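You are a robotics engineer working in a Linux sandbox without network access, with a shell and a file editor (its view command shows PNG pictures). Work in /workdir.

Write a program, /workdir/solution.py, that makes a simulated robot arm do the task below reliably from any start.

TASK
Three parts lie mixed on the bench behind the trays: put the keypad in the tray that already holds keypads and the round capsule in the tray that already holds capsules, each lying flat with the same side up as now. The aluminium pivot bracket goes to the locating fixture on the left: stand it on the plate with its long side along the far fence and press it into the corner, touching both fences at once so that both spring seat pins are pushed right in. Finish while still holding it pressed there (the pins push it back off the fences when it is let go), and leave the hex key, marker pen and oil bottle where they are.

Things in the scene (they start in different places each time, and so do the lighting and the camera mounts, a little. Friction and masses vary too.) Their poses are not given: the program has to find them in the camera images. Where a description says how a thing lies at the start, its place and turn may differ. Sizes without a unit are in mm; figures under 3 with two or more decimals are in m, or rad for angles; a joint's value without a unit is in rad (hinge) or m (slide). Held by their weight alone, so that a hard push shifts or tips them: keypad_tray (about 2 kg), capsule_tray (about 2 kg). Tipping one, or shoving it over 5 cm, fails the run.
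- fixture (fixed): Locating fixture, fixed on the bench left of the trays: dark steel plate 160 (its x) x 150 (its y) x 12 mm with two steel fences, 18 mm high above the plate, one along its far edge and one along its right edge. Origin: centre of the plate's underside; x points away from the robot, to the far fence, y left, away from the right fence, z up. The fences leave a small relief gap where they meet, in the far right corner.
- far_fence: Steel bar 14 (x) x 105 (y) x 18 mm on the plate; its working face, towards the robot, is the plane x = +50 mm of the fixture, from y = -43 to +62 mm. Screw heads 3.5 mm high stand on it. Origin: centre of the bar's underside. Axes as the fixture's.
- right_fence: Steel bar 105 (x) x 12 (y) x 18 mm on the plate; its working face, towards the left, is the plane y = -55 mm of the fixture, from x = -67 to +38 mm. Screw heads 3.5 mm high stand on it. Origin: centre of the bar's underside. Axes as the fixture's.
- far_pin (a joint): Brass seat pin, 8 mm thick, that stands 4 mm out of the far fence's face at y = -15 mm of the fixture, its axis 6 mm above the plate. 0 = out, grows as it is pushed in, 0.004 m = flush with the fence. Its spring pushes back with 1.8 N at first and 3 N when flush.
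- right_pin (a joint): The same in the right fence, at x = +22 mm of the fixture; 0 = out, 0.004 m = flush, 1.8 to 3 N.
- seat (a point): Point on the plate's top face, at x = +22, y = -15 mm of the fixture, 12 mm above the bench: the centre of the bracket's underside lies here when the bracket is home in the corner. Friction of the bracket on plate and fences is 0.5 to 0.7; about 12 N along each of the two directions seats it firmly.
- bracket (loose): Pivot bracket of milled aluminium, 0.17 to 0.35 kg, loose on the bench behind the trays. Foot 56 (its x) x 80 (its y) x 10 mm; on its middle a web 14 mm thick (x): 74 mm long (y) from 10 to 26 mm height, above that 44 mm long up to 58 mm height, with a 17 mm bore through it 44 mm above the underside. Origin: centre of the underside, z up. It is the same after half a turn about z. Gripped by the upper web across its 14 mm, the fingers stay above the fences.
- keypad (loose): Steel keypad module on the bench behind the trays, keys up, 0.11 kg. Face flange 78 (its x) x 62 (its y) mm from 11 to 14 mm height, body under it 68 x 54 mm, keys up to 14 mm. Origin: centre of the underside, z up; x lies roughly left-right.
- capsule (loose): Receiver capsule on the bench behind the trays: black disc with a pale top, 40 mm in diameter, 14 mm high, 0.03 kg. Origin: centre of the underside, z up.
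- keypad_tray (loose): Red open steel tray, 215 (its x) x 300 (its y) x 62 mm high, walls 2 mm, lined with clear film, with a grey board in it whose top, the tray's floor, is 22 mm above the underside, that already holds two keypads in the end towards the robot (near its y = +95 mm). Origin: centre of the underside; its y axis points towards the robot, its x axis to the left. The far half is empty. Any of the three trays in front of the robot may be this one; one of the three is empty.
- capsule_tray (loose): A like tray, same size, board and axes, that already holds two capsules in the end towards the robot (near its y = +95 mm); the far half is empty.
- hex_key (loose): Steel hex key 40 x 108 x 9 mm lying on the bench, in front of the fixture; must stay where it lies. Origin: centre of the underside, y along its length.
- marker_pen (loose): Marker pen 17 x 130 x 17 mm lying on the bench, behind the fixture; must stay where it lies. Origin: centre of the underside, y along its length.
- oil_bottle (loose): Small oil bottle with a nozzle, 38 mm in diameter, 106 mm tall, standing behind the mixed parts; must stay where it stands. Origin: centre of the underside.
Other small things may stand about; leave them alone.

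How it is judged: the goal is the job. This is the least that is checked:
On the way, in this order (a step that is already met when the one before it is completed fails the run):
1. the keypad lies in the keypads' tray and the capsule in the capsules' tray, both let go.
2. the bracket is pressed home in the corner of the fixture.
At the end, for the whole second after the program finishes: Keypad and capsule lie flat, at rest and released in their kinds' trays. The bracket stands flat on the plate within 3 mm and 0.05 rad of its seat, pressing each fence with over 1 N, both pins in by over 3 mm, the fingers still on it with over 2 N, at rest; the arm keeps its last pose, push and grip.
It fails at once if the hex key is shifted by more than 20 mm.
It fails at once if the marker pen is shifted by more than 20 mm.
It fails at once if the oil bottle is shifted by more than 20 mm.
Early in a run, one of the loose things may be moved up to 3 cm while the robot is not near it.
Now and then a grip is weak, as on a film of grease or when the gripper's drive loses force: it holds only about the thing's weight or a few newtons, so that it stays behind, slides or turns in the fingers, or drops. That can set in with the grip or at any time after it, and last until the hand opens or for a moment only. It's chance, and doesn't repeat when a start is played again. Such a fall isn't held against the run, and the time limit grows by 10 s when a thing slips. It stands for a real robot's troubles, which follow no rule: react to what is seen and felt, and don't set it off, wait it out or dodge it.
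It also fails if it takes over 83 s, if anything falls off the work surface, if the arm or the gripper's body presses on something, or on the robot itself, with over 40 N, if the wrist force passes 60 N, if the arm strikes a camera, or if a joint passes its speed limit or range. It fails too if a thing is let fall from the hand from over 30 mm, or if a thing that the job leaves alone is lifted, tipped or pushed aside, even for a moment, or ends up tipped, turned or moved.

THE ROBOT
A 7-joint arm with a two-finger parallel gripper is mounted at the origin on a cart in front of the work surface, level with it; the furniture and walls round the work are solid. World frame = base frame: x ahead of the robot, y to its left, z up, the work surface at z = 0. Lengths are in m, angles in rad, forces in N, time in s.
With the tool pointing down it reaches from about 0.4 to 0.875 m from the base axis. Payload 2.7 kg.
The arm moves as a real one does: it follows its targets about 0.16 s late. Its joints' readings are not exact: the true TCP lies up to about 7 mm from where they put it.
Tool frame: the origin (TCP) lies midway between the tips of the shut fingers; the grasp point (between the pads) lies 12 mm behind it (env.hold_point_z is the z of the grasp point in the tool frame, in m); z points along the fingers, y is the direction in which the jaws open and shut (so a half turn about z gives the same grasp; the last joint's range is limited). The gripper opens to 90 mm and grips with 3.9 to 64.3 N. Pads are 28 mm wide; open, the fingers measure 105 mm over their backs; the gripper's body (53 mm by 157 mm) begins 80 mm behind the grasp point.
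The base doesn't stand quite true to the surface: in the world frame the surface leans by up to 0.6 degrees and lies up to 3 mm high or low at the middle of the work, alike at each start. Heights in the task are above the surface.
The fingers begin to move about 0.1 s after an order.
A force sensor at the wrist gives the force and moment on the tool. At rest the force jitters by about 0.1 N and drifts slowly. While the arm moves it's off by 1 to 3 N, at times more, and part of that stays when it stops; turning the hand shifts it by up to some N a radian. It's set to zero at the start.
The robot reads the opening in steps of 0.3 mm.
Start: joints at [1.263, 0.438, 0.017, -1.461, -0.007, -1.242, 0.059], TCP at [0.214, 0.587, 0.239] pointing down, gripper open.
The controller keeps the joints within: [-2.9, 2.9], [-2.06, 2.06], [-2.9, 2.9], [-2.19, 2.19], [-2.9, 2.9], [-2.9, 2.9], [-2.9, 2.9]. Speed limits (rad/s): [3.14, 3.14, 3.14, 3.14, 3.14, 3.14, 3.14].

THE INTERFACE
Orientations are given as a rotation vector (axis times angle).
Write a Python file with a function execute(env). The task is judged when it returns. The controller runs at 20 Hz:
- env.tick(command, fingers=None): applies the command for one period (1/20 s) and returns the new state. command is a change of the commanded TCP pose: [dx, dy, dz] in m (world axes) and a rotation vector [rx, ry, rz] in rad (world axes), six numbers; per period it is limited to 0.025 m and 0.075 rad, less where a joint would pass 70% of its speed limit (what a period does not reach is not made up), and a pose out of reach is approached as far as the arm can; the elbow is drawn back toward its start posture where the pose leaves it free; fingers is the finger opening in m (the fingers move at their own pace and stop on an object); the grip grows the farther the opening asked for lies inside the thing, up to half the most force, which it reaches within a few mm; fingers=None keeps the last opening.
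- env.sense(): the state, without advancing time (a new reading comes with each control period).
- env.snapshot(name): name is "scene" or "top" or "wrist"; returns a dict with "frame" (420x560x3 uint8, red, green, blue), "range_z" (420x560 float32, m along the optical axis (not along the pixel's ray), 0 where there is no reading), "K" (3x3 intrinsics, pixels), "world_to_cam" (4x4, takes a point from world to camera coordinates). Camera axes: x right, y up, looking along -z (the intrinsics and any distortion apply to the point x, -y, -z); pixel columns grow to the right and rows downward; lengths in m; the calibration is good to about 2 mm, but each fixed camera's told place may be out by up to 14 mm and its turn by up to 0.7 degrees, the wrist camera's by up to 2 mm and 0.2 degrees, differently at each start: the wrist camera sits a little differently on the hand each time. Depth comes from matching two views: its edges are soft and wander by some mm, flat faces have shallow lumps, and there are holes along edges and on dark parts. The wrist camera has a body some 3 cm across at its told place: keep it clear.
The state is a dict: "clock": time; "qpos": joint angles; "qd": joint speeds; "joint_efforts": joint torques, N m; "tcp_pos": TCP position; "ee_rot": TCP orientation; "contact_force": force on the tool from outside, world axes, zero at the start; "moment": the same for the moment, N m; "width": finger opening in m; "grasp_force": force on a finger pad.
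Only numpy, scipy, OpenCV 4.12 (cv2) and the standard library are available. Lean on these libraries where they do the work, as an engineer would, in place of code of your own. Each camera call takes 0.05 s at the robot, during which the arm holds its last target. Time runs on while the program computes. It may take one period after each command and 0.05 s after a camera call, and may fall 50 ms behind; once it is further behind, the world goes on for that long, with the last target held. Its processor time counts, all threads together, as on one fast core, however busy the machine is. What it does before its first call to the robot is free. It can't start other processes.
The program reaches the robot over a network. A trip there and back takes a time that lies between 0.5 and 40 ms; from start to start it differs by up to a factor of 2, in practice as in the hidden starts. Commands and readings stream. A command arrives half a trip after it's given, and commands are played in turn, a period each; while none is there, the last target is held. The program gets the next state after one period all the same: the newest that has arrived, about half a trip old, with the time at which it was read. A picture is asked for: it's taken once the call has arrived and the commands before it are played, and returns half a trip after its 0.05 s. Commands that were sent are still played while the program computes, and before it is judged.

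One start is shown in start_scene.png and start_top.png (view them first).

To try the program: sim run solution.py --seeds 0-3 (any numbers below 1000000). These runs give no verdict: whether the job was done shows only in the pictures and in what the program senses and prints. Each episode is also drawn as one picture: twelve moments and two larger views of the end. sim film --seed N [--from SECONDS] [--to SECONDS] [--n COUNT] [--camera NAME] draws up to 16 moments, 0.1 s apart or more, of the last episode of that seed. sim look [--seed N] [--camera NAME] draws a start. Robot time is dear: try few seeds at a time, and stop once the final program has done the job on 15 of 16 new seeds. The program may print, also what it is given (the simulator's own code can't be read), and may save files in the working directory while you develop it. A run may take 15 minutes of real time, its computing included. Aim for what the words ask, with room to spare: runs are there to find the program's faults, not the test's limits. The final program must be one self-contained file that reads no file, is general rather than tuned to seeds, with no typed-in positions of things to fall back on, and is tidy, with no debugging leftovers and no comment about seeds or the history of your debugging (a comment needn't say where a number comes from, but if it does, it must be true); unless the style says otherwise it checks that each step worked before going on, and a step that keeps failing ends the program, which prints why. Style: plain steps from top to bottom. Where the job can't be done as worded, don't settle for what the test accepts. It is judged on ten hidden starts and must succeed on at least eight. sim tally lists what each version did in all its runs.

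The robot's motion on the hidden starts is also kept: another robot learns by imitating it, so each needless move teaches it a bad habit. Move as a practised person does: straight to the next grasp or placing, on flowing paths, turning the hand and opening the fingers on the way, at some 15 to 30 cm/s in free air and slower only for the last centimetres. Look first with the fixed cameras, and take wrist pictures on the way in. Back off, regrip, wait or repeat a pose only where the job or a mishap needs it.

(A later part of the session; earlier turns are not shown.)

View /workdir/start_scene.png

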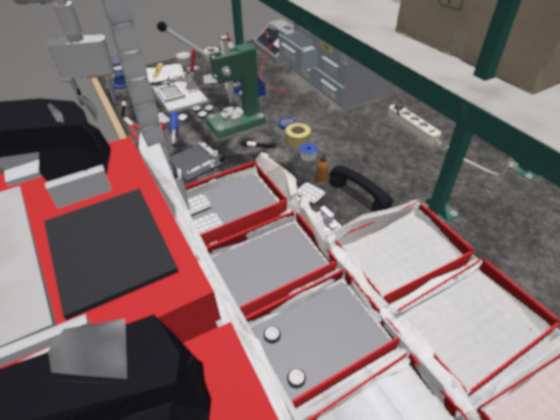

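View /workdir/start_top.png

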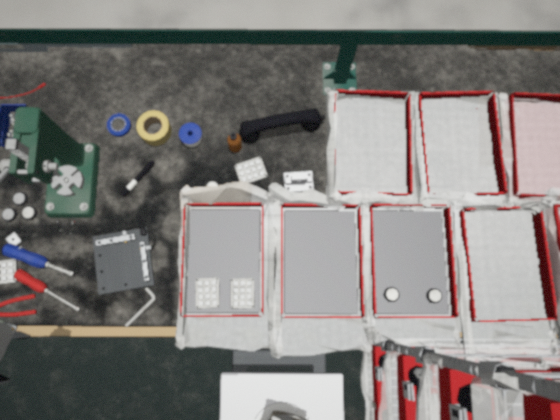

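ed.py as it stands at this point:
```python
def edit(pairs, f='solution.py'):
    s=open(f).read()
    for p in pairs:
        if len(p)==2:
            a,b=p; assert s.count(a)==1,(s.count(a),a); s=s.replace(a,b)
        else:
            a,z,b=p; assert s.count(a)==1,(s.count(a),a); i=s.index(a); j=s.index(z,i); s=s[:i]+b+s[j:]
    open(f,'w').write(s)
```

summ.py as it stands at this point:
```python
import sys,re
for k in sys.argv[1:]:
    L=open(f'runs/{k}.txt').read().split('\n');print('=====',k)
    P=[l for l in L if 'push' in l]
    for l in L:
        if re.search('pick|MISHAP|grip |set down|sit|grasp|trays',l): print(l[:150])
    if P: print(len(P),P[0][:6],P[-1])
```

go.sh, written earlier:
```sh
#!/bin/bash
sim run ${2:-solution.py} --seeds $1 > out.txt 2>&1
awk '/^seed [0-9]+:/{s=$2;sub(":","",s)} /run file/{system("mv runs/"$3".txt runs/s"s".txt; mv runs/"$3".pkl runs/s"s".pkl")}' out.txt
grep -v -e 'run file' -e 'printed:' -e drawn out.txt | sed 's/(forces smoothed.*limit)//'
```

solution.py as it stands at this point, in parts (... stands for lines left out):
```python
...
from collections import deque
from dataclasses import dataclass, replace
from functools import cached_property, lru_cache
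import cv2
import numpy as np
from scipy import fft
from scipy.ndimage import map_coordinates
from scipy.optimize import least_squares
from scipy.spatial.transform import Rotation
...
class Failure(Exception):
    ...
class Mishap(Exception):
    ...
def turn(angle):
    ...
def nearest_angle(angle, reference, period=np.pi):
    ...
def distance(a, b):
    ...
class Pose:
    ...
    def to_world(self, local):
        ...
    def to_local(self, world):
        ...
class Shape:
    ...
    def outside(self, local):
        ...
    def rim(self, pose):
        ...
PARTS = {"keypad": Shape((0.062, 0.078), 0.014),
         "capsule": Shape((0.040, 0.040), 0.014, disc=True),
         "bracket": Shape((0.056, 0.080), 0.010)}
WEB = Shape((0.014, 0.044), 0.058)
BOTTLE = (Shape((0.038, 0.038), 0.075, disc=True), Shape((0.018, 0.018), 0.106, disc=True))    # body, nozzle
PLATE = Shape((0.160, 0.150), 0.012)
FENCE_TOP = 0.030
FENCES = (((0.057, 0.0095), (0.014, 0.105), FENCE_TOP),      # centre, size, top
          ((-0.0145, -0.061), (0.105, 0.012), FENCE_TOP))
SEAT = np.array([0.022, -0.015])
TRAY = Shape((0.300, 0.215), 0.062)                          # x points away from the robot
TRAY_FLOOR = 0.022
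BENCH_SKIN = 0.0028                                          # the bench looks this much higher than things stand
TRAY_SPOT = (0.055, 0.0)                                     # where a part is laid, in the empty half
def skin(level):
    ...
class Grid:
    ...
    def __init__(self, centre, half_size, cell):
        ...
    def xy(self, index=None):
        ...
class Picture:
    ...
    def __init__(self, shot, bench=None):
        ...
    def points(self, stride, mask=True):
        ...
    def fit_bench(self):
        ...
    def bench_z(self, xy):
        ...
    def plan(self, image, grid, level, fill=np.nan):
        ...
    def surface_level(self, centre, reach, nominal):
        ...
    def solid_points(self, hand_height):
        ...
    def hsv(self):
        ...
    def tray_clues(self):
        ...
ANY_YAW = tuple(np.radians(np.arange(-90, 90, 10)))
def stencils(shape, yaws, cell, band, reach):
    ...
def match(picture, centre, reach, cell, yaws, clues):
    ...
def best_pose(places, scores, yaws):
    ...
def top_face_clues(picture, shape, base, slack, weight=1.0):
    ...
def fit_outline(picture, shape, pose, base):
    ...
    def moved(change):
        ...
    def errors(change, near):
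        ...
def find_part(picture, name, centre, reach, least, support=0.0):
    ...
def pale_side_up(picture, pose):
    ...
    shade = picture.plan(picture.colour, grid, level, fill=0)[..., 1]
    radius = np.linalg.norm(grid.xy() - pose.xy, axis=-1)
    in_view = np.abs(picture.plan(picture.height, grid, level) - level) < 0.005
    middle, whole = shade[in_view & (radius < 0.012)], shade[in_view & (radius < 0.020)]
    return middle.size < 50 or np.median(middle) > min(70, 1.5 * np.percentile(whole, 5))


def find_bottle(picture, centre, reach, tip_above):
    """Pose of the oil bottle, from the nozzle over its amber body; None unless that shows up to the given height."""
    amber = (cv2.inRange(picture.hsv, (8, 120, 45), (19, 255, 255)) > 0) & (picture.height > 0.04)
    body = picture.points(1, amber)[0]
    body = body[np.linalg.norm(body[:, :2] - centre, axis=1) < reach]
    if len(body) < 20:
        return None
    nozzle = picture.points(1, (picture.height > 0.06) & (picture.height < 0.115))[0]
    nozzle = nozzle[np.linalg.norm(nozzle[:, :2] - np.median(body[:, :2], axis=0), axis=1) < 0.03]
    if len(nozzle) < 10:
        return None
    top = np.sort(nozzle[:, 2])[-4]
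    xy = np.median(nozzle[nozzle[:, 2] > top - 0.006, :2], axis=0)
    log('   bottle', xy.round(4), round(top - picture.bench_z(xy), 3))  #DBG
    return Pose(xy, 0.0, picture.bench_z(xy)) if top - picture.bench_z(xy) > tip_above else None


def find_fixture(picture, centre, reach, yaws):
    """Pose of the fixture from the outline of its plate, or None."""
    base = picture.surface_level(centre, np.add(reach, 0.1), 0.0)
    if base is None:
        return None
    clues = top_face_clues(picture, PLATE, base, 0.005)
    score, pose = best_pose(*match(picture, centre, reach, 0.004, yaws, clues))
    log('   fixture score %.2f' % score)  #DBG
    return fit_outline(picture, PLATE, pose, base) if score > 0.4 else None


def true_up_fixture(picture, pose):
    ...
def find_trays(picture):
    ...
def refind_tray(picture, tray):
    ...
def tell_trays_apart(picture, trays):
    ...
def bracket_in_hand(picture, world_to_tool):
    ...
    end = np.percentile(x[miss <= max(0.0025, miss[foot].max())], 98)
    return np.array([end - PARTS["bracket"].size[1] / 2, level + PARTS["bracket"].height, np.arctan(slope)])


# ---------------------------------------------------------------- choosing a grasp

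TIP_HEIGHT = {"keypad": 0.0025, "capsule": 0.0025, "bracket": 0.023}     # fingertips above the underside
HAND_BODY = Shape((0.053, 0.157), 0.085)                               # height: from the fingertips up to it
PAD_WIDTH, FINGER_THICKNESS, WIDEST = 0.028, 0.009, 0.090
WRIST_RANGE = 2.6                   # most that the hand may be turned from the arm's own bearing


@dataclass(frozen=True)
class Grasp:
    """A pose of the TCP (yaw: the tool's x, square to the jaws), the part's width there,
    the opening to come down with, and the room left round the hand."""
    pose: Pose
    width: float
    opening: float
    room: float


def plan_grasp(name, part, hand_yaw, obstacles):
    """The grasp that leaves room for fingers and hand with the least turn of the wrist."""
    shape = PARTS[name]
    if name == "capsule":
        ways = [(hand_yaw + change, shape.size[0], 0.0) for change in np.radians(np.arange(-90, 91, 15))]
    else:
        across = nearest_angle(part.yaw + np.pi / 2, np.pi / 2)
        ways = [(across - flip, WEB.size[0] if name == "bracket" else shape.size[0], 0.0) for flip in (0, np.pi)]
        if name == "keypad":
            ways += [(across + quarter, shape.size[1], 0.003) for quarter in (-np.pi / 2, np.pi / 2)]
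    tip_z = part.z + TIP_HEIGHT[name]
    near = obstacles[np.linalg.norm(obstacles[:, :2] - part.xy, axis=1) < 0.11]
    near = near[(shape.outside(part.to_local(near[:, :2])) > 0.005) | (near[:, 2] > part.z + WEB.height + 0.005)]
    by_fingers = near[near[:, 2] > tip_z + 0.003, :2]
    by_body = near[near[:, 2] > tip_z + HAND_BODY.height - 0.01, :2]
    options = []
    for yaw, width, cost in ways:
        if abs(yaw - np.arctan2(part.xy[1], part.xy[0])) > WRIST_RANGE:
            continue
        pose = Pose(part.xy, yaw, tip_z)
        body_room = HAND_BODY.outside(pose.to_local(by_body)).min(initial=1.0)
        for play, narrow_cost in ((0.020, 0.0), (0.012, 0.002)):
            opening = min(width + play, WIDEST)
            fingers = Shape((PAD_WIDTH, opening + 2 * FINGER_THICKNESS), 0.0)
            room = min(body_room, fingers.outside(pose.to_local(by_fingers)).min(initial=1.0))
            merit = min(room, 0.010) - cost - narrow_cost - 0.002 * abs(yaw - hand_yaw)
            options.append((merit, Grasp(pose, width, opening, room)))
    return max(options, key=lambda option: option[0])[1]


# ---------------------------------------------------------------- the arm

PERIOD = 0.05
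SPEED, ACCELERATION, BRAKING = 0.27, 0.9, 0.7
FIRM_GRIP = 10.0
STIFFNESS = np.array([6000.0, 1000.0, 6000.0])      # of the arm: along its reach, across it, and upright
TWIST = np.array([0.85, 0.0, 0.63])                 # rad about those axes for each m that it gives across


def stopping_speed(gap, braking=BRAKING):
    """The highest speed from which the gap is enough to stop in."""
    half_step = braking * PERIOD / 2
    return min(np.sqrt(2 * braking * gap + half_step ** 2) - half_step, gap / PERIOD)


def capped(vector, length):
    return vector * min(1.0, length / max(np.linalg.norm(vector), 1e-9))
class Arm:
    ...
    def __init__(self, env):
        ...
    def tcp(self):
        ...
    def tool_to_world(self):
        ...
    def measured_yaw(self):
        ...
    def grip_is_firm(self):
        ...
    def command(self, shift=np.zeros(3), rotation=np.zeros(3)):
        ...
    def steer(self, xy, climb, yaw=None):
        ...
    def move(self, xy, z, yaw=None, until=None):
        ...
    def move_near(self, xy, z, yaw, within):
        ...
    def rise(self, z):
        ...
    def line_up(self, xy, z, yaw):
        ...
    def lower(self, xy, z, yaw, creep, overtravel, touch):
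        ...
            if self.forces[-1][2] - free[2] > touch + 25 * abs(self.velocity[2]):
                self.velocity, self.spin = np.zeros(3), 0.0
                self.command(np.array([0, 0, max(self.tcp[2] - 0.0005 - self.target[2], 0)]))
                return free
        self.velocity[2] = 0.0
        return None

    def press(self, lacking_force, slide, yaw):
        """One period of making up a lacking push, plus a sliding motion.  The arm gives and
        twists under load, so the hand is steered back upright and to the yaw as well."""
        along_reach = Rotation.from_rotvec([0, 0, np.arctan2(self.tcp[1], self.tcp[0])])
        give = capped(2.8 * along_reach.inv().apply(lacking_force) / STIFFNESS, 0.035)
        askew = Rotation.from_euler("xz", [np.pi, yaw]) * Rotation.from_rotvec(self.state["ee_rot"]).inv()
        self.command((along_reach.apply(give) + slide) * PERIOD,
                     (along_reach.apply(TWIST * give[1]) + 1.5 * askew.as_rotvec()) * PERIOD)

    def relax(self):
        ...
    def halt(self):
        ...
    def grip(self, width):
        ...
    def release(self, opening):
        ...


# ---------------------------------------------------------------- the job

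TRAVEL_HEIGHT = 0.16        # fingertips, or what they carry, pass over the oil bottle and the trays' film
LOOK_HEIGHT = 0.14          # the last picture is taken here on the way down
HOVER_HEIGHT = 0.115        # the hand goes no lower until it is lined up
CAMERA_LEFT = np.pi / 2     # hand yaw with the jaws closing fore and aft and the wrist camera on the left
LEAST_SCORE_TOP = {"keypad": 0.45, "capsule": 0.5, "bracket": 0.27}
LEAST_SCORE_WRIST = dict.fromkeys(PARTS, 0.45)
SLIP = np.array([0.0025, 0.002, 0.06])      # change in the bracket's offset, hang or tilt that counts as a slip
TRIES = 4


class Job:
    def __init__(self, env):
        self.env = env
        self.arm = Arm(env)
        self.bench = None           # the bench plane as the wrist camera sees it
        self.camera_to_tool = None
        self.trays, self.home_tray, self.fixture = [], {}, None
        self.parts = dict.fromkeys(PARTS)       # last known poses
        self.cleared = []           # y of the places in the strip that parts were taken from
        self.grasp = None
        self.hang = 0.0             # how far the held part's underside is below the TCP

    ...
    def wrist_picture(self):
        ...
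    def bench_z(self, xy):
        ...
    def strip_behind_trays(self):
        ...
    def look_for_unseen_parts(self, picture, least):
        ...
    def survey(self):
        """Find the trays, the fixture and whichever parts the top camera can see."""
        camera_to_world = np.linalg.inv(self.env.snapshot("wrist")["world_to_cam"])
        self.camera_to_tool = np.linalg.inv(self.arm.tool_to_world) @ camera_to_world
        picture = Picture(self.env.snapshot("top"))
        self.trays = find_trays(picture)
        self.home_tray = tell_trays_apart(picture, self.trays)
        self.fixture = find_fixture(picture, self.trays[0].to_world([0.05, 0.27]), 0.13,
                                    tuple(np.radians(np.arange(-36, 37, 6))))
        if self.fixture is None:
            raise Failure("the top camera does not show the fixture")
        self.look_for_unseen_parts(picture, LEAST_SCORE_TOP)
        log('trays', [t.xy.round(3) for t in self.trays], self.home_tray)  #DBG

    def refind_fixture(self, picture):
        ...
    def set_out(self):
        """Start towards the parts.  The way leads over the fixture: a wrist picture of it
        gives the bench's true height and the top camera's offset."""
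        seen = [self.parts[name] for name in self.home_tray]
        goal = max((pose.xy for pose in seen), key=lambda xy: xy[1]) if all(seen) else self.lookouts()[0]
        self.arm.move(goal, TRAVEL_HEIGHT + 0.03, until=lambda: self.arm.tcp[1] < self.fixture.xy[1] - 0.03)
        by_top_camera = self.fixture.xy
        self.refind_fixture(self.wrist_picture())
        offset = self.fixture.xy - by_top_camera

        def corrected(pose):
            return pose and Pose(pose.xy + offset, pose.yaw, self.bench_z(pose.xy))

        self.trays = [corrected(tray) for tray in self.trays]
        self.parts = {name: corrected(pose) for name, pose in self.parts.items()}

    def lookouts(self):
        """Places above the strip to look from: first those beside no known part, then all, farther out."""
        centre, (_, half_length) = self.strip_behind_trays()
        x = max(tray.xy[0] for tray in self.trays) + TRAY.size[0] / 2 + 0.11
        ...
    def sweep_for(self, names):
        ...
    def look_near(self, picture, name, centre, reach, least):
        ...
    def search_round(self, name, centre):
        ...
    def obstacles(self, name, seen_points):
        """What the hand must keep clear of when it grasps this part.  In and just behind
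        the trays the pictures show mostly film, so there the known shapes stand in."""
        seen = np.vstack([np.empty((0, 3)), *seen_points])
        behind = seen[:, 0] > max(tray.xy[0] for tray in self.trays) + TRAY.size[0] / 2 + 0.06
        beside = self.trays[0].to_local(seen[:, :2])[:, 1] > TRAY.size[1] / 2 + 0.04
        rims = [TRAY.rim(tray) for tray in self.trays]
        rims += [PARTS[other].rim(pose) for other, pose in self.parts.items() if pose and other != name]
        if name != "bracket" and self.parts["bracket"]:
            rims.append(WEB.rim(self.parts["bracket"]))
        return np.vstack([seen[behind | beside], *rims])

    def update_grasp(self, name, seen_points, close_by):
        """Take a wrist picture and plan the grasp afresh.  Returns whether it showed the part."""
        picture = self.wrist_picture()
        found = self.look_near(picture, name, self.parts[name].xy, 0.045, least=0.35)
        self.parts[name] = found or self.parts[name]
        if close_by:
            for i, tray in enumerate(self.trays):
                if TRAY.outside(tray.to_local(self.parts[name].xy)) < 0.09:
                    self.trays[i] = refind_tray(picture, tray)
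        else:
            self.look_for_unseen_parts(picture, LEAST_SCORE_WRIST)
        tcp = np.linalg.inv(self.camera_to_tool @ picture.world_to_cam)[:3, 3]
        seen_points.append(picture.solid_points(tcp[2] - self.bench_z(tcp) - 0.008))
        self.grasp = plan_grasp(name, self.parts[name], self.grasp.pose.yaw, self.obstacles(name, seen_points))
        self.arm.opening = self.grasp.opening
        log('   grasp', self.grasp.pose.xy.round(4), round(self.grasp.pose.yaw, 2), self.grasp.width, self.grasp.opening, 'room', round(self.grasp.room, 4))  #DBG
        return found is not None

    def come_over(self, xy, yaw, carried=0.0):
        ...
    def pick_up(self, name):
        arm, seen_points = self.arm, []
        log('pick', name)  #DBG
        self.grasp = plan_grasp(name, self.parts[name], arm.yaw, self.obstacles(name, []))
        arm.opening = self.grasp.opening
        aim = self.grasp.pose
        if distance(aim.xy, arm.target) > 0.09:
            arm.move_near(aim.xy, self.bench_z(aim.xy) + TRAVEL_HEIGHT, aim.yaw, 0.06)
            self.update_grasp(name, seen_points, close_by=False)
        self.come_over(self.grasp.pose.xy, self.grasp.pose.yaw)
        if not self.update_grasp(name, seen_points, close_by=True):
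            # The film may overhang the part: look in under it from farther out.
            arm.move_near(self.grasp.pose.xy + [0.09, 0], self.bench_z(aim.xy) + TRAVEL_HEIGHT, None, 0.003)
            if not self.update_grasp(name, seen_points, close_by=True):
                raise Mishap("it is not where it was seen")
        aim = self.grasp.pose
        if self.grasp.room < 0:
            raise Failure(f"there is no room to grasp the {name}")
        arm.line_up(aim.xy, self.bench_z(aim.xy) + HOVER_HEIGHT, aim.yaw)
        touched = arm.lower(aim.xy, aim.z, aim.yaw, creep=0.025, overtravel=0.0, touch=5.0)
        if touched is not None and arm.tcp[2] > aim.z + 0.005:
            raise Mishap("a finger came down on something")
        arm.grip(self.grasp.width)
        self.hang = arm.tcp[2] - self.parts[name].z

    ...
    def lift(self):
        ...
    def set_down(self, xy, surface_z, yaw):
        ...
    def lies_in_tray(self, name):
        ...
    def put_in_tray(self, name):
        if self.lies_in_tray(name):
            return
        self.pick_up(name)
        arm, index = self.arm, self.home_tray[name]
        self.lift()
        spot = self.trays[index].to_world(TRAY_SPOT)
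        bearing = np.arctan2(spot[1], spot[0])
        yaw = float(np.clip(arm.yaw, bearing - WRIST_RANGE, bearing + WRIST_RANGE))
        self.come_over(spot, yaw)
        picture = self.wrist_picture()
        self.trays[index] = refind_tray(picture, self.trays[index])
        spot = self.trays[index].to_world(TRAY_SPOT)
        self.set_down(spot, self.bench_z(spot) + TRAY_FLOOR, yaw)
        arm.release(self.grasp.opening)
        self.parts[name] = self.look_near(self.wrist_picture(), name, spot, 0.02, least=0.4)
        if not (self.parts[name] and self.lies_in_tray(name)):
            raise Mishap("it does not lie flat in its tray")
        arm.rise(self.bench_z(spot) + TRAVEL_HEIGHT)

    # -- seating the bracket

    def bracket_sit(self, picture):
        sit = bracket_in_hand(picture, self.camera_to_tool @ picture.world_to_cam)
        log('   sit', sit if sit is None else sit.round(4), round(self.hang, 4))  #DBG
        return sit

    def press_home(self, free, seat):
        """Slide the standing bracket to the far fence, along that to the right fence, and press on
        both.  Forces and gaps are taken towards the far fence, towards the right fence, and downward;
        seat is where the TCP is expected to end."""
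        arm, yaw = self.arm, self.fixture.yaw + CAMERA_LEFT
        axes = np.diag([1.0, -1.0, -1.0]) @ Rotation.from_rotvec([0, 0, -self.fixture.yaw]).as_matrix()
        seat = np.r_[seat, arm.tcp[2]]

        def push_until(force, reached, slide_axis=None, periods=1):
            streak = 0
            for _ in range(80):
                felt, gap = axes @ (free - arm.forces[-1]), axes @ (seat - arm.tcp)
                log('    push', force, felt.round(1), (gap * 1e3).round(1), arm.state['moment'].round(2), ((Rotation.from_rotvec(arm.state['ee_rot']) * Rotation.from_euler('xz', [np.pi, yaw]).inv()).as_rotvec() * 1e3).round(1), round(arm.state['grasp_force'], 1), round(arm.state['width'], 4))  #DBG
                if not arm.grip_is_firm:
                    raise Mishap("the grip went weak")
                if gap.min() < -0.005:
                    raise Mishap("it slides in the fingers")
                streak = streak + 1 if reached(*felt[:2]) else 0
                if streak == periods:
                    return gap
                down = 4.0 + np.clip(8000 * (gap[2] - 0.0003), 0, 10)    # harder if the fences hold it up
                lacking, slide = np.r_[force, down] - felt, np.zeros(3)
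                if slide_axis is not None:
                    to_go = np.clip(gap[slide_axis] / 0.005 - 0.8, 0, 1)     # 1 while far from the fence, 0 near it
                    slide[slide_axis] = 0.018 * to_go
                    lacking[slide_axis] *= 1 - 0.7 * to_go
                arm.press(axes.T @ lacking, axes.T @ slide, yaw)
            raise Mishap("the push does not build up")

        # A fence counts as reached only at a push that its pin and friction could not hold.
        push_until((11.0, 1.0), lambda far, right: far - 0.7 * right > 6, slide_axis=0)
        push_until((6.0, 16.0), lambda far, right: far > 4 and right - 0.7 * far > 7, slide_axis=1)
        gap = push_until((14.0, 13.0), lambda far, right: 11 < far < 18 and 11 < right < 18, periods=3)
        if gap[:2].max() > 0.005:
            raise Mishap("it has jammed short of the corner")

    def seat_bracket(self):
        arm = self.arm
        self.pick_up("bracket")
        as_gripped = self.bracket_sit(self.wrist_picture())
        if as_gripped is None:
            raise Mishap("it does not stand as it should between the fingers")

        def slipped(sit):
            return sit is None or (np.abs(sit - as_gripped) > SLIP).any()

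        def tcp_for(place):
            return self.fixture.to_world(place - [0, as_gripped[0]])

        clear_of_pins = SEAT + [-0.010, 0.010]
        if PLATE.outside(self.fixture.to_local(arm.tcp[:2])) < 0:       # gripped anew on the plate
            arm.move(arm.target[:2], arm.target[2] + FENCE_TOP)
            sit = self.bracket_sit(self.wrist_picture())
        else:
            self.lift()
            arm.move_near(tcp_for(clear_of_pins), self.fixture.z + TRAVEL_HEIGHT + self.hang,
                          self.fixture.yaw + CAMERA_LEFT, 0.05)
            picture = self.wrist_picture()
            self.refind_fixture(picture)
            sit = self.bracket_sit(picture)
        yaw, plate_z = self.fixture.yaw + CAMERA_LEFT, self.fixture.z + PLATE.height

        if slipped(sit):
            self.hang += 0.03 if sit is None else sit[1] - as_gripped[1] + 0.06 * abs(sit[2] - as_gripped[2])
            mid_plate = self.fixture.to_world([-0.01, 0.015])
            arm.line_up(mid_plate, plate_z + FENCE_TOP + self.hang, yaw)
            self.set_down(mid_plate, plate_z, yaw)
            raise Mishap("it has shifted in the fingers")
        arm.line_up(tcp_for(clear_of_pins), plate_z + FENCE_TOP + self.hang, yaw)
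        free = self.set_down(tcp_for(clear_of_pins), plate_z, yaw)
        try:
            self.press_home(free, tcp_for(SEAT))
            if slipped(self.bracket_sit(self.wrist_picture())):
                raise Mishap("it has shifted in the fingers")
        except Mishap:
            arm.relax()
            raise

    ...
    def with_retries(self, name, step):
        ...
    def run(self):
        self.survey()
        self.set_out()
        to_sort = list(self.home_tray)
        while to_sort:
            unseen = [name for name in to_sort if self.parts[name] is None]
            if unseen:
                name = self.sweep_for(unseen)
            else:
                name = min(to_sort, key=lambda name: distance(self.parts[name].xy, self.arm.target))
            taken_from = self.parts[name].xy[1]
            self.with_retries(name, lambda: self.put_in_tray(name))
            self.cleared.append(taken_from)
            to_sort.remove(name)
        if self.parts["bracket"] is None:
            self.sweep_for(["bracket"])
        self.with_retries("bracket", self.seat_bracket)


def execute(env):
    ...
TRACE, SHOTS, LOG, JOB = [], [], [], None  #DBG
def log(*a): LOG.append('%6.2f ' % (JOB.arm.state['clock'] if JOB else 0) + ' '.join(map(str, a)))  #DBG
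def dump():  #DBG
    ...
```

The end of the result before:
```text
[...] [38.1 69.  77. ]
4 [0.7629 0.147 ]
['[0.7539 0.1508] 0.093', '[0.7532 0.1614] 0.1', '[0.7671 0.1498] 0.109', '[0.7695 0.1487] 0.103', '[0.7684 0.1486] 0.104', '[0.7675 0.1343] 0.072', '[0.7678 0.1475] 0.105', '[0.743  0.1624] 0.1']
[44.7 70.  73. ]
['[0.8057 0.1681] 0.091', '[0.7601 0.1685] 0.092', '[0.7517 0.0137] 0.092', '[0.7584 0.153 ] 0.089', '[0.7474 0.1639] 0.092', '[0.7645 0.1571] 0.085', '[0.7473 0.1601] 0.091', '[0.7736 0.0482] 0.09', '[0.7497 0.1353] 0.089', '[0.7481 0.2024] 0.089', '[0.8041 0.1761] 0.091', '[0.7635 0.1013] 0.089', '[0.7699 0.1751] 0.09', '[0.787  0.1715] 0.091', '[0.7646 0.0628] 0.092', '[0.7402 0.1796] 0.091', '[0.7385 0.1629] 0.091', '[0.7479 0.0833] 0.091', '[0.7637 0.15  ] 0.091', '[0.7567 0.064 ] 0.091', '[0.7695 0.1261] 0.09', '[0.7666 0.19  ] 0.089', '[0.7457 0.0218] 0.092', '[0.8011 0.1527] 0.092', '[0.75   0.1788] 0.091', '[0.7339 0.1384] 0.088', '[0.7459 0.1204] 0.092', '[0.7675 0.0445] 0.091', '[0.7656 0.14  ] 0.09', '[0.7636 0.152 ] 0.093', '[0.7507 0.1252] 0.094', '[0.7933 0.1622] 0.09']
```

```bash
cd /workdir; python3 - <<'E'
from ed import edit
edit([
('def find_bottle','def find_fixture','''def find_bottle(picture, centre, reach):
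    """Pose of the oil bottle, from the highest points over its amber body, or None."""
    amber = (cv2.inRange(picture.hsv, (8, 120, 45), (19, 255, 255)) > 0) & (picture.height > 0.04)
    body = picture.points(1, amber)[0]
    body = body[np.linalg.norm(body[:, :2] - centre, axis=1) < reach]
    if len(body) < 20:
        return None
    above = picture.points(1, (picture.height > 0.04) & (picture.height < 0.115))[0]
    above = above[np.linalg.norm(above[:, :2] - np.median(body[:, :2], axis=0), axis=1) < 0.03]
    xy = np.median(above[np.argsort(above[:, 2])[-8:], :2], axis=0) if len(above) else None
    return None if xy is None else Pose(xy, 0.0, picture.bench_z(xy))


'''),
('HAND_BODY = Shape((0.053, 0.157), 0.085) ','HAND_BODY = Shape((0.053, 0.157), 0.088) '),
('''WRIST_RANGE = 2.6 ''','''CAMERA_LEFT = np.pi / 2             # hand yaw with the jaws closing fore and aft, the wrist camera on the left
WRIST_RANGE = 2.6 '''),
('''CAMERA_LEFT = np.pi / 2     # hand yaw with the jaws closing fore and aft and the wrist camera on the left
''',''),
('def plan_grasp','\n\n# ------','''def plan_grasp(name, part, hand_yaw, obstacles, turn_cost):
    """The grasp that best leaves room for fingers and hand.  Turning the hand (per radian),
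    gripping off centre or the long way, and a narrow opening each cost as much as some lost room."""
    shape = PARTS[name]
    across = nearest_angle(part.yaw + np.pi / 2, CAMERA_LEFT)
    if name == "capsule":
        ways = [(hand_yaw + change, 0.0, shape.size[0], 0.0) for change in np.radians(np.arange(-90, 91, 15))]
    elif name == "bracket":
        ways = [(across - flip, 0.0, WEB.size[0], 0.0) for flip in (0, np.pi)]
    else:
        ways = [(across, shift, shape.size[0], abs(shift) / 8) for shift in (0.0, -0.014, 0.014)]
        ways += [(across + quarter, 0.0, shape.size[1], 0.002) for quarter in (-np.pi / 2, np.pi / 2)]
    tip_z = part.z + TIP_HEIGHT[name]
    near = obstacles[np.linalg.norm(obstacles[:, :2] - part.xy, axis=1) < 0.12]
    near = near[(shape.outside(part.to_local(near[:, :2])) > 0.005) | (near[:, 2] > part.z + WEB.height + 0.005)]
    by_fingers = near[near[:, 2] > tip_z + 0.003, :2]
    by_body = near[near[:, 2] > tip_z + HAND_BODY.height - 0.004, :2]
    options = []
    for yaw, shift, width, cost in ways:
        if abs(yaw - np.arctan2(part.xy[1], part.xy[0])) > WRIST_RANGE:
            continue
        cost += turn_cost * abs(yaw - hand_yaw) + 0.0007 * abs(yaw - CAMERA_LEFT)     # it ends up turned that way
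        pose = Pose(Pose(part.xy, yaw).to_world([shift, 0]), yaw, tip_z)
        body_room = HAND_BODY.outside(pose.to_local(by_body)).min(initial=1.0)
        for play, narrow_cost in ((0.020, 0.0), (0.012, 0.002)):
            opening = min(width + play, WIDEST)
            fingers = Shape((PAD_WIDTH, opening + 2 * FINGER_THICKNESS), 0.0)
            room = min(body_room, fingers.outside(pose.to_local(by_fingers)).min(initial=1.0))
            options.append((min(room, 0.012) - cost - narrow_cost, Grasp(pose, width, opening, room)))
    return max(options, key=lambda option: option[0])[1]
'''),
('''STIFFNESS = ''','''

def stopping''','''SIDE_STIFFNESS = 1000.0                 # N/m, across the arm's reach; along it the arm is far stiffer
TWIST = np.array([0.85, 0.0, 0.63])     # rad about the reach and the upright for each m that it gives sideways
'''),
('    def press(self','    def relax','''    def press(self, side_force, slide, yaw):
        """One period of sliding while adding to the push across the arm's reach (positive: to the left).
        The arm gives and twists under load, so the hand is steered back upright and to the yaw as well."""
        along_reach = Rotation.from_rotvec([0, 0, np.arctan2(self.tcp[1], self.tcp[0])])
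        give = np.clip(2.5 * side_force / SIDE_STIFFNESS, -0.025, 0.025)
        askew = Rotation.from_euler("xz", [np.pi, yaw]) * Rotation.from_rotvec(self.state["ee_rot"]).inv()
        self.command((along_reach.apply([0, give, 0]) + slide) * PERIOD,
                     (along_reach.apply(TWIST * give) + 1.5 * askew.as_rotvec()) * PERIOD)

'''),
('''self.trays, self.home_tray, self.fixture = [], {}, None''','''self.trays, self.home_tray, self.fixture, self.bottle = [], {}, None, None'''),
('''        self.look_for_unseen_parts(picture, LEAST_SCORE_TOP)
''','''        self.look_for_unseen_parts(picture, LEAST_SCORE_TOP)
        self.bottle = find_bottle(picture, self.strip_behind_trays()[0], 0.25)
'''),
('''        seen = [self.parts[name] for name in self.home_tray]
''','''        by_top_camera''','''        if all(self.parts[name] for name in self.home_tray):
            aim = self.first_plan(self.nearest(self.home_tray)).pose
        else:
            aim = Pose(self.lookouts()[0], self.arm.yaw)
        self.arm.move(aim.xy, TRAVEL_HEIGHT + 0.03, aim.yaw,
                      until=lambda: self.arm.tcp[1] < self.fixture.xy[1] - 0.03)
'''),
('''        self.parts = {name: corrected(pose) for name, pose in self.parts.items()}
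''','''        self.parts = {name: corrected(pose) for name, pose in self.parts.items()}
        self.bottle = corrected(self.bottle)

    def nearest(self, names):
        return min(names, key=lambda name: distance(self.parts[name].xy, self.arm.target))
'''),
('''            if unseen:
                name = self.sweep''','''            taken_from''','''            name = self.sweep_for(unseen) if unseen else self.nearest(to_sort)
'''),
('''        return np.vstack([seen[behind | beside], *rims])
''','''        if self.bottle:
            rims += [shape.rim(self.bottle) for shape in BOTTLE]
        return np.vstack([seen[behind | beside], *rims])

    def first_plan(self, name):
        return plan_grasp(name, self.parts[name], self.arm.yaw, self.obstacles(name, []), turn_cost=0.001)
'''),
('''        seen_points.append(picture''','''        self.arm.opening''','''        points = picture.solid_points(tcp[2] - self.bench_z(tcp) - 0.008)
        seen_points.append(points)
        if self.bottle:
            tip = points[(np.linalg.norm(points[:, :2] - self.bottle.xy, axis=1) < 0.05)
                         & (np.abs(points[:, 2] - self.bottle.z - BOTTLE[1].height) < 0.008)]
            if len(tip) > 2:
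                log('   bottle', self.bottle.xy.round(4), np.median(tip[:, :2], axis=0).round(4), len(tip))  #DBG
                self.bottle = replace(self.bottle, xy=np.median(tip[:, :2], axis=0))
        self.grasp = plan_grasp(name, self.parts[name], self.grasp.pose.yaw,
                                self.obstacles(name, seen_points), turn_cost=0.003)
'''),
('self.grasp = plan_grasp(name, self.parts[name], arm.yaw, self.obstacles(name, []))\n','''self.grasp = self.first_plan(name)
        log('   grasp0', self.grasp.pose.xy.round(4), round(self.grasp.pose.yaw, 2), self.grasp.width, self.grasp.opening, 'room', round(self.grasp.room, 4))  #DBG
'''),
('name, spot, 0.02, least=0.4','name, spot, 0.03, least=0.4'),
('    def press_home','    def seat_bracket','''    def press_home(self, free, seat):
        """Slide the standing bracket to the right fence, along that to the far fence, and press on both.
        In this order the arm never has to draw back against its sticky joints.  Forces and gaps count
        towards the far fence, towards the right fence and downward; seat is where the TCP should end."""
        arm, yaw = self.arm, self.fixture.yaw + CAMERA_LEFT
        axes = np.diag([1.0, -1.0, -1.0]) @ Rotation.from_rotvec([0, 0, -self.fixture.yaw]).as_matrix()
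        seat = np.r_[seat, arm.tcp[2]]

        def push_until(reached, lacking, advance=0.0, periods=1):
            streak = 0
            for _ in range(70):
                (far, right, down), gap = axes @ (free - arm.forces[-1]), axes @ (seat - arm.tcp)
                log('    push', advance, periods, np.round([far, right, down], 1), (gap * 1e3).round(1), arm.state['moment'].round(2), ((Rotation.from_rotvec(arm.state['ee_rot']) * Rotation.from_euler('xz', [np.pi, yaw]).inv()).as_rotvec() * 1e3).round(1), round(arm.state['grasp_force'], 1), round(arm.state['width'], 4))  #DBG
                if not arm.grip_is_firm:
                    raise Mishap("the grip went weak")
                if gap.min() < -0.005:
                    raise Mishap("it slides in the fingers")
                streak = streak + 1 if reached(far, right) else 0
                if streak == periods:
                    return gap
                forward = advance * np.clip(gap[0] / 0.008, 0.4, 1)
                sink = 0.0005 * (np.clip(down, 2, 12) - down) + 5 * max(gap[2] - 0.0003, 0)
                arm.press(-lacking(far, right), axes.T @ [forward, 0, sink], yaw)
            raise Mishap("the push does not build up")

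        push_until(lambda far, right: right > 5.5, lambda far, right: 2 * (8 - right))
        # The far fence counts as reached only at a push that its pin and friction could not hold.
        push_until(lambda far, right: right > 4.5 and far > 0.7 * right + 6.5,
                   lambda far, right: 7.5 - right, advance=0.016)
        gap = push_until(lambda far, right: min(far, right) > 11.5,
                         lambda far, right: 1.5 * (13.5 - min(far, right)), periods=3)
        if gap[:2].max() > 0.005:
            raise Mishap("it has jammed short of the corner")

'''),
('''        clear_of_pins = SEAT + [-0.010, 0.010]
''','''        # The bracket is set down clear of the pins, where a swing of the arm takes it to the right fence first.
        slant = np.arctan2(self.fixture.xy[1], self.fixture.xy[0]) - self.fixture.yaw
        clear_of_pins = SEAT + [-0.006 - 0.008 * np.clip(np.tan(slant), 0.5, 1.5), 0.010]
'''),
])
E
./go.sh 6-9; python3 summ.py s{6..9} | grep -v -e sit; grep -h bottle runs/s{6..9}.txt; for k in 7 9; do grep push runs/s$k.txt | awk 'NR%2==0'| cut -c1-115;echo; done
```

```text
seed 6: ran (28.99 s)
  peaks : {'wrist_N': 34.45, 'joint_speed': 0.36}
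    Done: keypad and capsule are in their trays, the bracket is held pressed home.
seed 7: ran (26.37 s)
  peaks : {'wrist_N': 33.29, 'joint_speed': 0.24}
    Done: keypad and capsule are in their trays, the bracket is held pressed home.
seed 8: ran (29.12 s, 0.22 s of it while the program computed)
  peaks : {'wrist_N': 27.93, 'joint_speed': 0.32}
    Done: keypad and capsule are in their trays, the bracket is held pressed home.
seed 9: ran (26.12 s, 0.05 s of it while the program computed)
  peaks : {'wrist_N': 25.97, 'joint_speed': 0.22}
    Done: keypad and capsule are in their trays, the bracket is held pressed home.
4 run
===== s6
  0.00 trays [array([0.456, 0.144]), array([ 0.45 , -0.108]), array([ 0.444, -0.348])] {'keypad': 2, 'capsule': 0}
  1.96 pick keypad
  1.96    grasp0 [0.6815 0.2278] 1.45 0.062 0.082 room 0.0172
  2.41    grasp [0.6857 0.2256] 1.38 0.062 0.082 room 0.0143
  2.75    grasp [0.685  0.2258] 1.37 0.062 0.082 room 0.0135
  4.15    grip 0.0614 32.1 [0.6855 0.2262 0.0119] [-1.9  0.4  5.5]
  8.79    set down -1.0 [-0.76729975  0.40004529 -0.67920683] [-1.8  2.4  8.1]
  9.64 pick capsule
  9.64    grasp0 [0.7143 0.1108] 1.37 0.04 0.06 room 0.0223
 11.44    grasp [0.7076 0.1116] 1.37 0.04 0.06 room 0.0189
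 11.83    grasp [0.7082 0.1124] 1.37 0.04 0.06 room 0.0189
 13.23    grip 0.039 32.1 [0.7091 0.1122 0.012 ] [-0.4  0.2 -0.2]
 16.38    set down -1.2 [-1.06727356  0.09391202  0.23516718] [-3.1  0.5 12.5]
 17.23 pick bracket
 17.23    grasp0 [ 0.7016 -0.0485] 1.87 0.014 0.034 room 0.0658
 18.18    grasp [ 0.7016 -0.0485] 1.87 0.014 0.034 room 0.0658
 18.52    grasp [ 0.6968 -0.0501] 1.86 0.014 0.034 room 0.065
 19.76    grip 0.014 32.1 [ 0.6975 -0.0514  0.0318] [-2.2 -0.4  0.2]
 23.79    set down 0.5 [-1.59174768  0.38863405 -1.76546778] [-2.8  0.   5.4]
67  23.79  26.99     push 0.0 3 [22.7 12.5 18.2] [0.8 1.3 0.1] [ 3.37  4.82 -0.15] [-1.3  6.7  0.2] 32.2 0.014
===== s7
  0.00 trays [array([0.45 , 0.156]), array([ 0.45, -0.09]), array([ 0.438, -0.342])] {'keypad': 2, 'capsule': 1}
  1.56 pick keypad
  1.56    grasp0 [0.687  0.0803] -0.16 0.078 0.09 room 0.0456
  2.74    grasp [0.6864 0.0786] -0.19 0.078 0.09 room 0.0448
  3.13    grasp [0.6872 0.0784] -0.2 0.078 0.09 room 0.0445
  4.37    grip 0.0774 32.1 [0.688  0.0788 0.011 ] [-3.6 -2.4 14.5]
  8.26    set down 0.8 [-0.75852504 -2.96783433 -0.91215272] [-1.1 -1.5  6.8]
  9.09 pick capsule
  9.09    grasp0 [ 0.7193 -0.0349] 0.07 0.04 0.06 room 0.0211
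 10.39    grasp [ 0.7134 -0.0411] 0.07 0.04 0.06 room 0.0263
 10.72    grasp [ 0.7148 -0.0382] 0.07 0.04 0.06 room 0.0247
 12.07    grip 0.039 32.2 [ 0.7156 -0.0384  0.0109] [-0.2 -2.7 -0.6]
 15.15    set down -0.4 [-0.22515114 -2.8163742  -0.11775818] [-1.1 -1.3 12.1]
 15.99 pick bracket
 15.99    grasp0 [0.679 0.245] 1.52 0.014 0.034 room 0.0509
 17.29    grasp [0.6978 0.2458] 1.43 0.014 0.034 room 0.0476
 17.68    grasp [0.6986 0.2457] 1.41 0.014 0.034 room 0.0467
 18.92    grip 0.014 32.1 [0.6985 0.2457 0.0324] [-0.1  0.9  3. ]
 22.08    set down 0.2 [-0.19773368  0.24445688 -1.97291652] [-1.9 -0.3  6.7]
49  22.08  24.38     push 0.0 3 [21.  14.5 14.8] [1.  2.1 0.1] [ 3.71  4.09 -0.08] [ 0.7  4.6 -0.9] 32.1 0.014
===== s8
  0.00 trays [array([0.414, 0.15 ]), array([ 0.444, -0.108]), array([ 0.438, -0.348])] {'keypad': 0, 'capsule': 2}
  2.08 pick capsule
  2.08    grasp0 [0.6633 0.2443] 1.22 0.04 0.06 room 0.0562
  2.52    grasp [0.6684 0.2441] 1.22 0.04 0.06 room 0.0612
  2.92    grasp [0.6693 0.2449] 1.22 0.04 0.06 room 0.0622
  4.26    grip 0.039 32.2 [0.67   0.2455 0.0111] [-1.3  0.1  5.5]
  9.11    set down -3.0 [ 0.31063418  0.79332306 -0.0872538 ] [-1.   2.2  9.6]
  9.96 pick keypad
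  9.96    grasp0 [0.6713 0.0759] 1.45 0.062 0.082 room 0.0113
 11.61    grasp [0.6876 0.0657] 1.42 0.062 0.082 room 0.0165
 12.00    grasp [0.6876 0.0661] 1.42 0.062 0.082 room 0.0166
 13.39    grip 0.0614 32.1 [0.6882 0.0659 0.0103] [ 1.2 -0.4 -0.5]
 16.68    set down -1.0 [ 0.80260562 -0.0516615  -1.121461  ] [-1.6  0.5 14.7]
 17.53 pick bracket
 17.53    grasp0 [ 0.7122 -0.0527] 1.87 0.014 0.034 room 0.0875
 18.63    grasp [ 0.7122 -0.0527] 1.87 0.014 0.034 room 0.0839
 18.98    grasp [ 0.7098 -0.061 ] 1.9 0.014 0.034 room 0.0848
 20.27    grip 0.014 32.1 [ 0.7106 -0.0601  0.0301] [ 3.9 -0.8 -0.6]
 24.46    set down 0.7 [ 2.42203266 -0.71689517 -2.1974578 ] [ 1.5 -2.   5.5]
56  24.46  27.11     push 0.0 3 [15.8 14.9 15.1] [0.1 0.9 0.1] [3.18 3.83 0.21] [-1.4  6.6  0.5] 32.1 0.014
===== s9
  0.00 trays [array([0.468, 0.162]), array([ 0.444, -0.084]), array([ 0.456, -0.336])] {'keypad': 2, 'capsule': 1}
  1.70 pick keypad
  1.70    grasp0 [0.6708 0.0763] 1.54 0.062 0.082 room 0.0132
  2.73    grasp [0.6602 0.0897] 1.6 0.062 0.074 room 0.0066
  3.01    grasp [0.6609 0.0894] 1.63 0.062 0.074 room 0.0109
  4.29    grip 0.0614 32.2 [0.6615 0.0899 0.0106] [-1.3  1.7  4.5]
  8.12    set down 1.1 [-0.05370209  0.98749678 -1.56224533] [-1.   2.7  6.6]
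  8.95 pick capsule
  8.95    grasp0 [ 0.6811 -0.0512] 1.63 0.04 0.06 room 0.058
 10.15    grasp [ 0.6811 -0.0547] 1.63 0.04 0.06 room 0.0581
 10.53    grasp [ 0.6816 -0.0534] 1.63 0.04 0.06 room 0.0585
 11.87    grip 0.039 32.2 [ 0.6822 -0.0531  0.01  ] [-0.3  0.7 -0.1]
 14.89    set down -0.3 [ 0.19223711  0.64239466 -0.4527078 ] [-1.2  4.3 13.3]
 15.72 pick bracket
 15.72    grasp0 [0.6788 0.2315] 1.62 0.014 0.034 room 0.0488
 17.02    grasp [0.6736 0.2301] 1.5 0.014 0.034 room 0.0435
 17.40    grasp [0.6742 0.2299] 1.51 0.014 0.034 room 0.0441
 18.63    grip 0.014 32.1 [0.6748 0.2306 0.0323] [-0.7  0.7  0.8]
 21.74    set down 0.0 [-0.32326898  1.04198082 -2.22253993] [-1.9  0.3  6.6]
50  21.74  24.09     push 0.0 3 [14.8 14.2 15.1] [1.6 0.6 0.2] [2.84 3.46 0.07] [-1.4  5.9 -0.1] 32.1 0.014
 11.44    bottle [0.7541 0.1615] [0.7541 0.1575] 5
 11.83    bottle [0.7541 0.1575] [0.7547 0.159 ] 5
 18.18    bottle [0.7547 0.159 ] [0.7539 0.1584] 7
  2.74    bottle [0.7734 0.0457] [0.7697 0.0466] 4
  3.13    bottle [0.7697 0.0466] [0.7709 0.0447] 5
 10.39    bottle [0.7709 0.0447] [0.77   0.0421] 5
 10.72    bottle [0.77   0.0421] [0.7707 0.0426] 9
 11.61    bottle [0.7646 0.1089] [0.7686 0.1064] 5
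 12.00    bottle [0.7686 0.1064] [0.7679 0.1067] 7
 18.63    bottle [0.7679 0.1067] [0.7679 0.1071] 7
 18.98    bottle [0.7679 0.1071] [0.7678 0.1058] 7
  2.73    bottle [0.797  0.1718] [0.7942 0.1748] 7
  3.01    bottle [0.7942 0.1748] [0.7946 0.1769] 7
 17.02    bottle [0.7946 0.1769] [0.7951 0.1767] 4
 17.40    bottle [0.7951 0.1767] [0.7964 0.1758] 6
 22.13     push 0.0 1 [ 1.6 -0.6  9.5] [13.6 10.5 -0. ] [-0.01  0.27 -0.01] [ 0.3 -0.9 -0. ] 32.1 0.014
 22.23     push 0.0 1 [0.3 1.7 6.3] [13.6 10.5  0. ] [ 0.33 -0.1  -0.01] [ 0.6 -1.3  0.1] 32.1 0.014
 22.33     push 0.0 1 [0.5 0.7 4.5] [13.2  9.5  0. ] [0.31 0.03 0.01] [-0.1 -1.4 -0.4] 32.1 0.014
 22.43     push 0.0 1 [0.1 1.  6.1] [11.7  7.5  0. ] [0.48 0.15 0.02] [-1.9 -2.4 -2. ] 32.1 0.014
 22.53     push 0.0 1 [1.6 3.4 7.7] [10.6  6.1 -0. ] [1.11 0.26 0.02] [-2.8 -2.9 -3.4] 32.1 0.014
 22.63     push 0.0 1 [1.2 3.7 7.4] [ 9.5  5.2 -0. ] [1.11 0.36 0.02] [-3.2 -3.5 -4. ] 32.1 0.014
 22.73     push 0.0 1 [1.3 3.8 7.1] [8.2 4.1 0. ] [1.19 0.4  0.01] [-4.  -4.4 -4.5] 32.1 0.014
 22.83     push 0.0 1 [1.6 4.2 7.6] [7.  3.1 0. ] [1.27 0.42 0.  ] [-4.8 -5.1 -4.6] 32.1 0.014
 22.93     push 0.0 1 [2.3 5.5 7.2] [6.1 2.3 0. ] [1.64 0.5  0.05] [-5.  -5.6 -4.3] 32.1 0.014
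 22.98     push 0.016 1 [2.8 5.6 6.9] [5.9 2.3 0. ] [1.71 0.55 0.05] [-4.6 -5.4 -4.1] 32.1 0.014
 23.08     push 0.016 1 [3.1 7.  6.3] [5.5 2.3 0. ] [1.97 0.57 0.04] [-3.9 -5.4 -3.2] 32.1 0.014
 23.18     push 0.016 1 [4.9 5.5 9.2] [ 5.   2.2 -0. ] [ 1.65  1.09 -0.  ] [-3.4 -5.2 -2.2] 32.2 0.014
 23.28     push 0.016 1 [5.  4.7 8.6] [ 4.3  2.3 -0. ] [ 1.54  1.12 -0.06] [-3.3 -4.7 -1.2] 32.2 0.014
 23.38     push 0.016 1 [5.6 4.1 9. ] [ 3.7  2.3 -0. ] [ 1.41  1.12 -0.04] [-3.7 -3.9  0.4] 32.1 0.014
 23.48     push 0.016 1 [5.8 4.7 8.9] [ 2.8  2.3 -0. ] [ 1.53  1.13 -0.05] [-3.3 -3.3  0.7] 32.1 0.014
 23.58     push 0.016 1 [6.  5.5 8.9] [ 1.6  2.3 -0. ] [ 1.63  1.14 -0.07] [-2.6 -3.   0.5] 32.1 0.014
 23.68     push 0.016 1 [ 8.1  5.6 10.3] [ 1.3  2.3 -0. ] [ 1.69  1.51 -0.09] [-2.2 -1.6  0.4] 32.1 0.014
 23.78     push 0.016 1 [ 9.9  5.6 11.6] [ 1.2  2.2 -0. ] [ 1.71  1.84 -0.12] [-2.   0.1  0.5] 32.1 0.014
 23.83     push 0.0 3 [10.8  5.6 12.4] [ 1.2  2.2 -0. ] [ 1.72  2.01 -0.12] [-2.   0.9  0.6] 32.1 0.014
 23.93     push 0.0 3 [12.5  5.5 13.7] [1.2 2.2 0. ] [ 1.76  2.4  -0.14] [-1.9  2.3  0.6] 32.1 0.014
 24.03     push 0.0 3 [15.   6.4 14.8] [1.1 2.2 0.1] [ 2.02  2.87 -0.13] [-1.5  3.3  0.4] 32.1 0.014
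 24.13     push 0.0 3 [17.1  8.5 15.5] [1.1 2.2 0.1] [ 2.46  3.36 -0.11] [-0.8  3.8  0.1] 32.1 0.014
 24.23     push 0.0 3 [19.  11.1 15.6] [1.  2.2 0.1] [ 2.99  3.73 -0.1 ] [-0.2  4.2 -0.2] 32.1 0.014
 24.33     push 0.0 3 [20.7 13.5 15.3] [1.  2.2 0.1] [ 3.5   4.01 -0.09] [ 0.4  4.5 -0.7] 32.1 0.014

 21.79     push 0.0 1 [ 1.7 -0.3 10.7] [ 9.5 10.3 -0. ] [ 0.06  0.22 -0.01] [ 0.2 -1.9  0.4] 32.1 0.014
 21.89     push 0.0 1 [-0.6  1.8  7.4] [ 9.5 10.3 -0. ] [ 0.46 -0.15 -0.02] [ 0.4 -2.   0.5] 32.1 0.014
 21.99     push 0.0 1 [0.3 1.3 6.1] [9.3 9.4 0. ] [ 0.42 -0.02  0.  ] [-0.1 -2.1  0.1] 32.1 0.014
 22.09     push 0.0 1 [0.1 0.6 2.9] [8.6 7.5 0.1] [ 0.25  0.02 -0.  ] [-1.8 -3.1 -1.1] 32.1 0.014
 22.19     push 0.0 1 [0.4 1.6 7.3] [7.8 5.7 0.1] [ 0.58  0.17 -0.  ] [-3.4 -4.  -2. ] 32.1 0.014
 22.29     push 0.0 1 [0.6 3.6 8. ] [7.4 4.7 0. ] [1.11 0.23 0.01] [-4.  -4.3 -2.4] 32.1 0.014
 22.39     push 0.0 1 [1.2 3.8 7.8] [6.9 4.1 0. ] [1.08 0.43 0.  ] [-4.1 -4.6 -2.2] 32.1 0.014
 22.49     push 0.0 1 [0.8 3.8 7.9] [6.2 3.1 0.1] [ 1.15  0.49 -0.01] [-4.8 -5.3 -1.8] 32.1 0.014
 22.59     push 0.0 1 [1.9 4.7 8.7] [5.8 2.2 0. ] [ 1.38  0.77 -0.01] [-5.1 -5.1 -2. ] 32.1 0.014
 22.69     push 0.0 1 [2.9 4.8 8.6] [5.3 1.  0. ] [ 1.46  0.89 -0.  ] [-5.5 -4.6 -2.3] 32.1 0.014
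 22.74     push 0.016 1 [4.2 6.2 9.9] [5.2 0.7 0. ] [1.68 1.16 0.04] [-5.1 -4.2 -2.5] 32.1 0.014
 22.84     push 0.016 1 [ 5.4  7.2 10.2] [ 5.   0.7 -0. ] [1.95 1.36 0.05] [-4.1 -3.7 -2.2] 32.1 0.014
 22.94     push 0.016 1 [6.  8.8 9.5] [ 4.7  0.6 -0. ] [2.15 1.41 0.02] [-3.5 -2.5 -1.8] 32.1 0.014
 23.04     push 0.016 1 [ 6.2  8.6 10.1] [ 3.9  0.6 -0. ] [ 2.11  1.45 -0.01] [-2.9 -1.9 -1.5] 32.1 0.014
 23.14     push 0.016 1 [ 6.4  8.1 10.6] [ 3.1  0.6 -0. ] [ 2.02  1.5  -0.02] [-2.6 -1.2 -1.1] 32.1 0.014
 23.24     push 0.016 1 [ 6.6  8.1 10.9] [2.5 0.6 0. ] [ 1.9   1.54 -0.03] [-2.4 -0.5 -0.8] 32.1 0.014
 23.34     push 0.016 1 [ 6.5  7.6 11. ] [1.9 0.6 0. ] [ 1.78  1.56 -0.05] [-2.2  0.1 -0.5] 32.1 0.014
 23.44     push 0.016 1 [ 8.3  7.5 12.8] [1.8 0.6 0. ] [ 1.64  1.85 -0.02] [-2.3  1.4 -0.1] 32.1 0.014
 23.54     push 0.016 1 [ 9.3  6.9 14.2] [1.8 0.6 0.1] [ 1.5   2.11 -0.01] [-2.5  2.6  0.2] 32.1 0.014
 23.64     push 0.016 1 [10.7  6.1 15.3] [1.7 0.6 0.1] [ 1.36  2.36 -0.02] [-2.7  3.7  0.5] 32.1 0.014
 23.69     push 0.0 3 [11.3  5.9 15.7] [1.7 0.6 0.1] [ 1.31  2.48 -0.02] [-2.8  4.2  0.6] 32.1 0.014
 23.79     push 0.0 3 [13.2  7.3 16.2] [1.7 0.6 0.1] [1.5  2.91 0.02] [-2.6  5.2  0.3] 32.1 0.014
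 23.89     push 0.0 3 [14.7  9.  16.6] [1.7 0.6 0.2] [1.8  3.25 0.04] [-2.3  5.6  0.2] 32.1 0.014
 23.99     push 0.0 3 [14.7 11.8 15.7] [1.6 0.6 0.2] [2.35 3.38 0.06] [-1.8  5.8  0.1] 32.1 0.014
 24.09     push 0.0 3 [14.8 14.2 15.1] [1.6 0.6 0.2] [2.84 3.46 0.07] [-1.4  5.9 -0.1] 32.1 0.014
```

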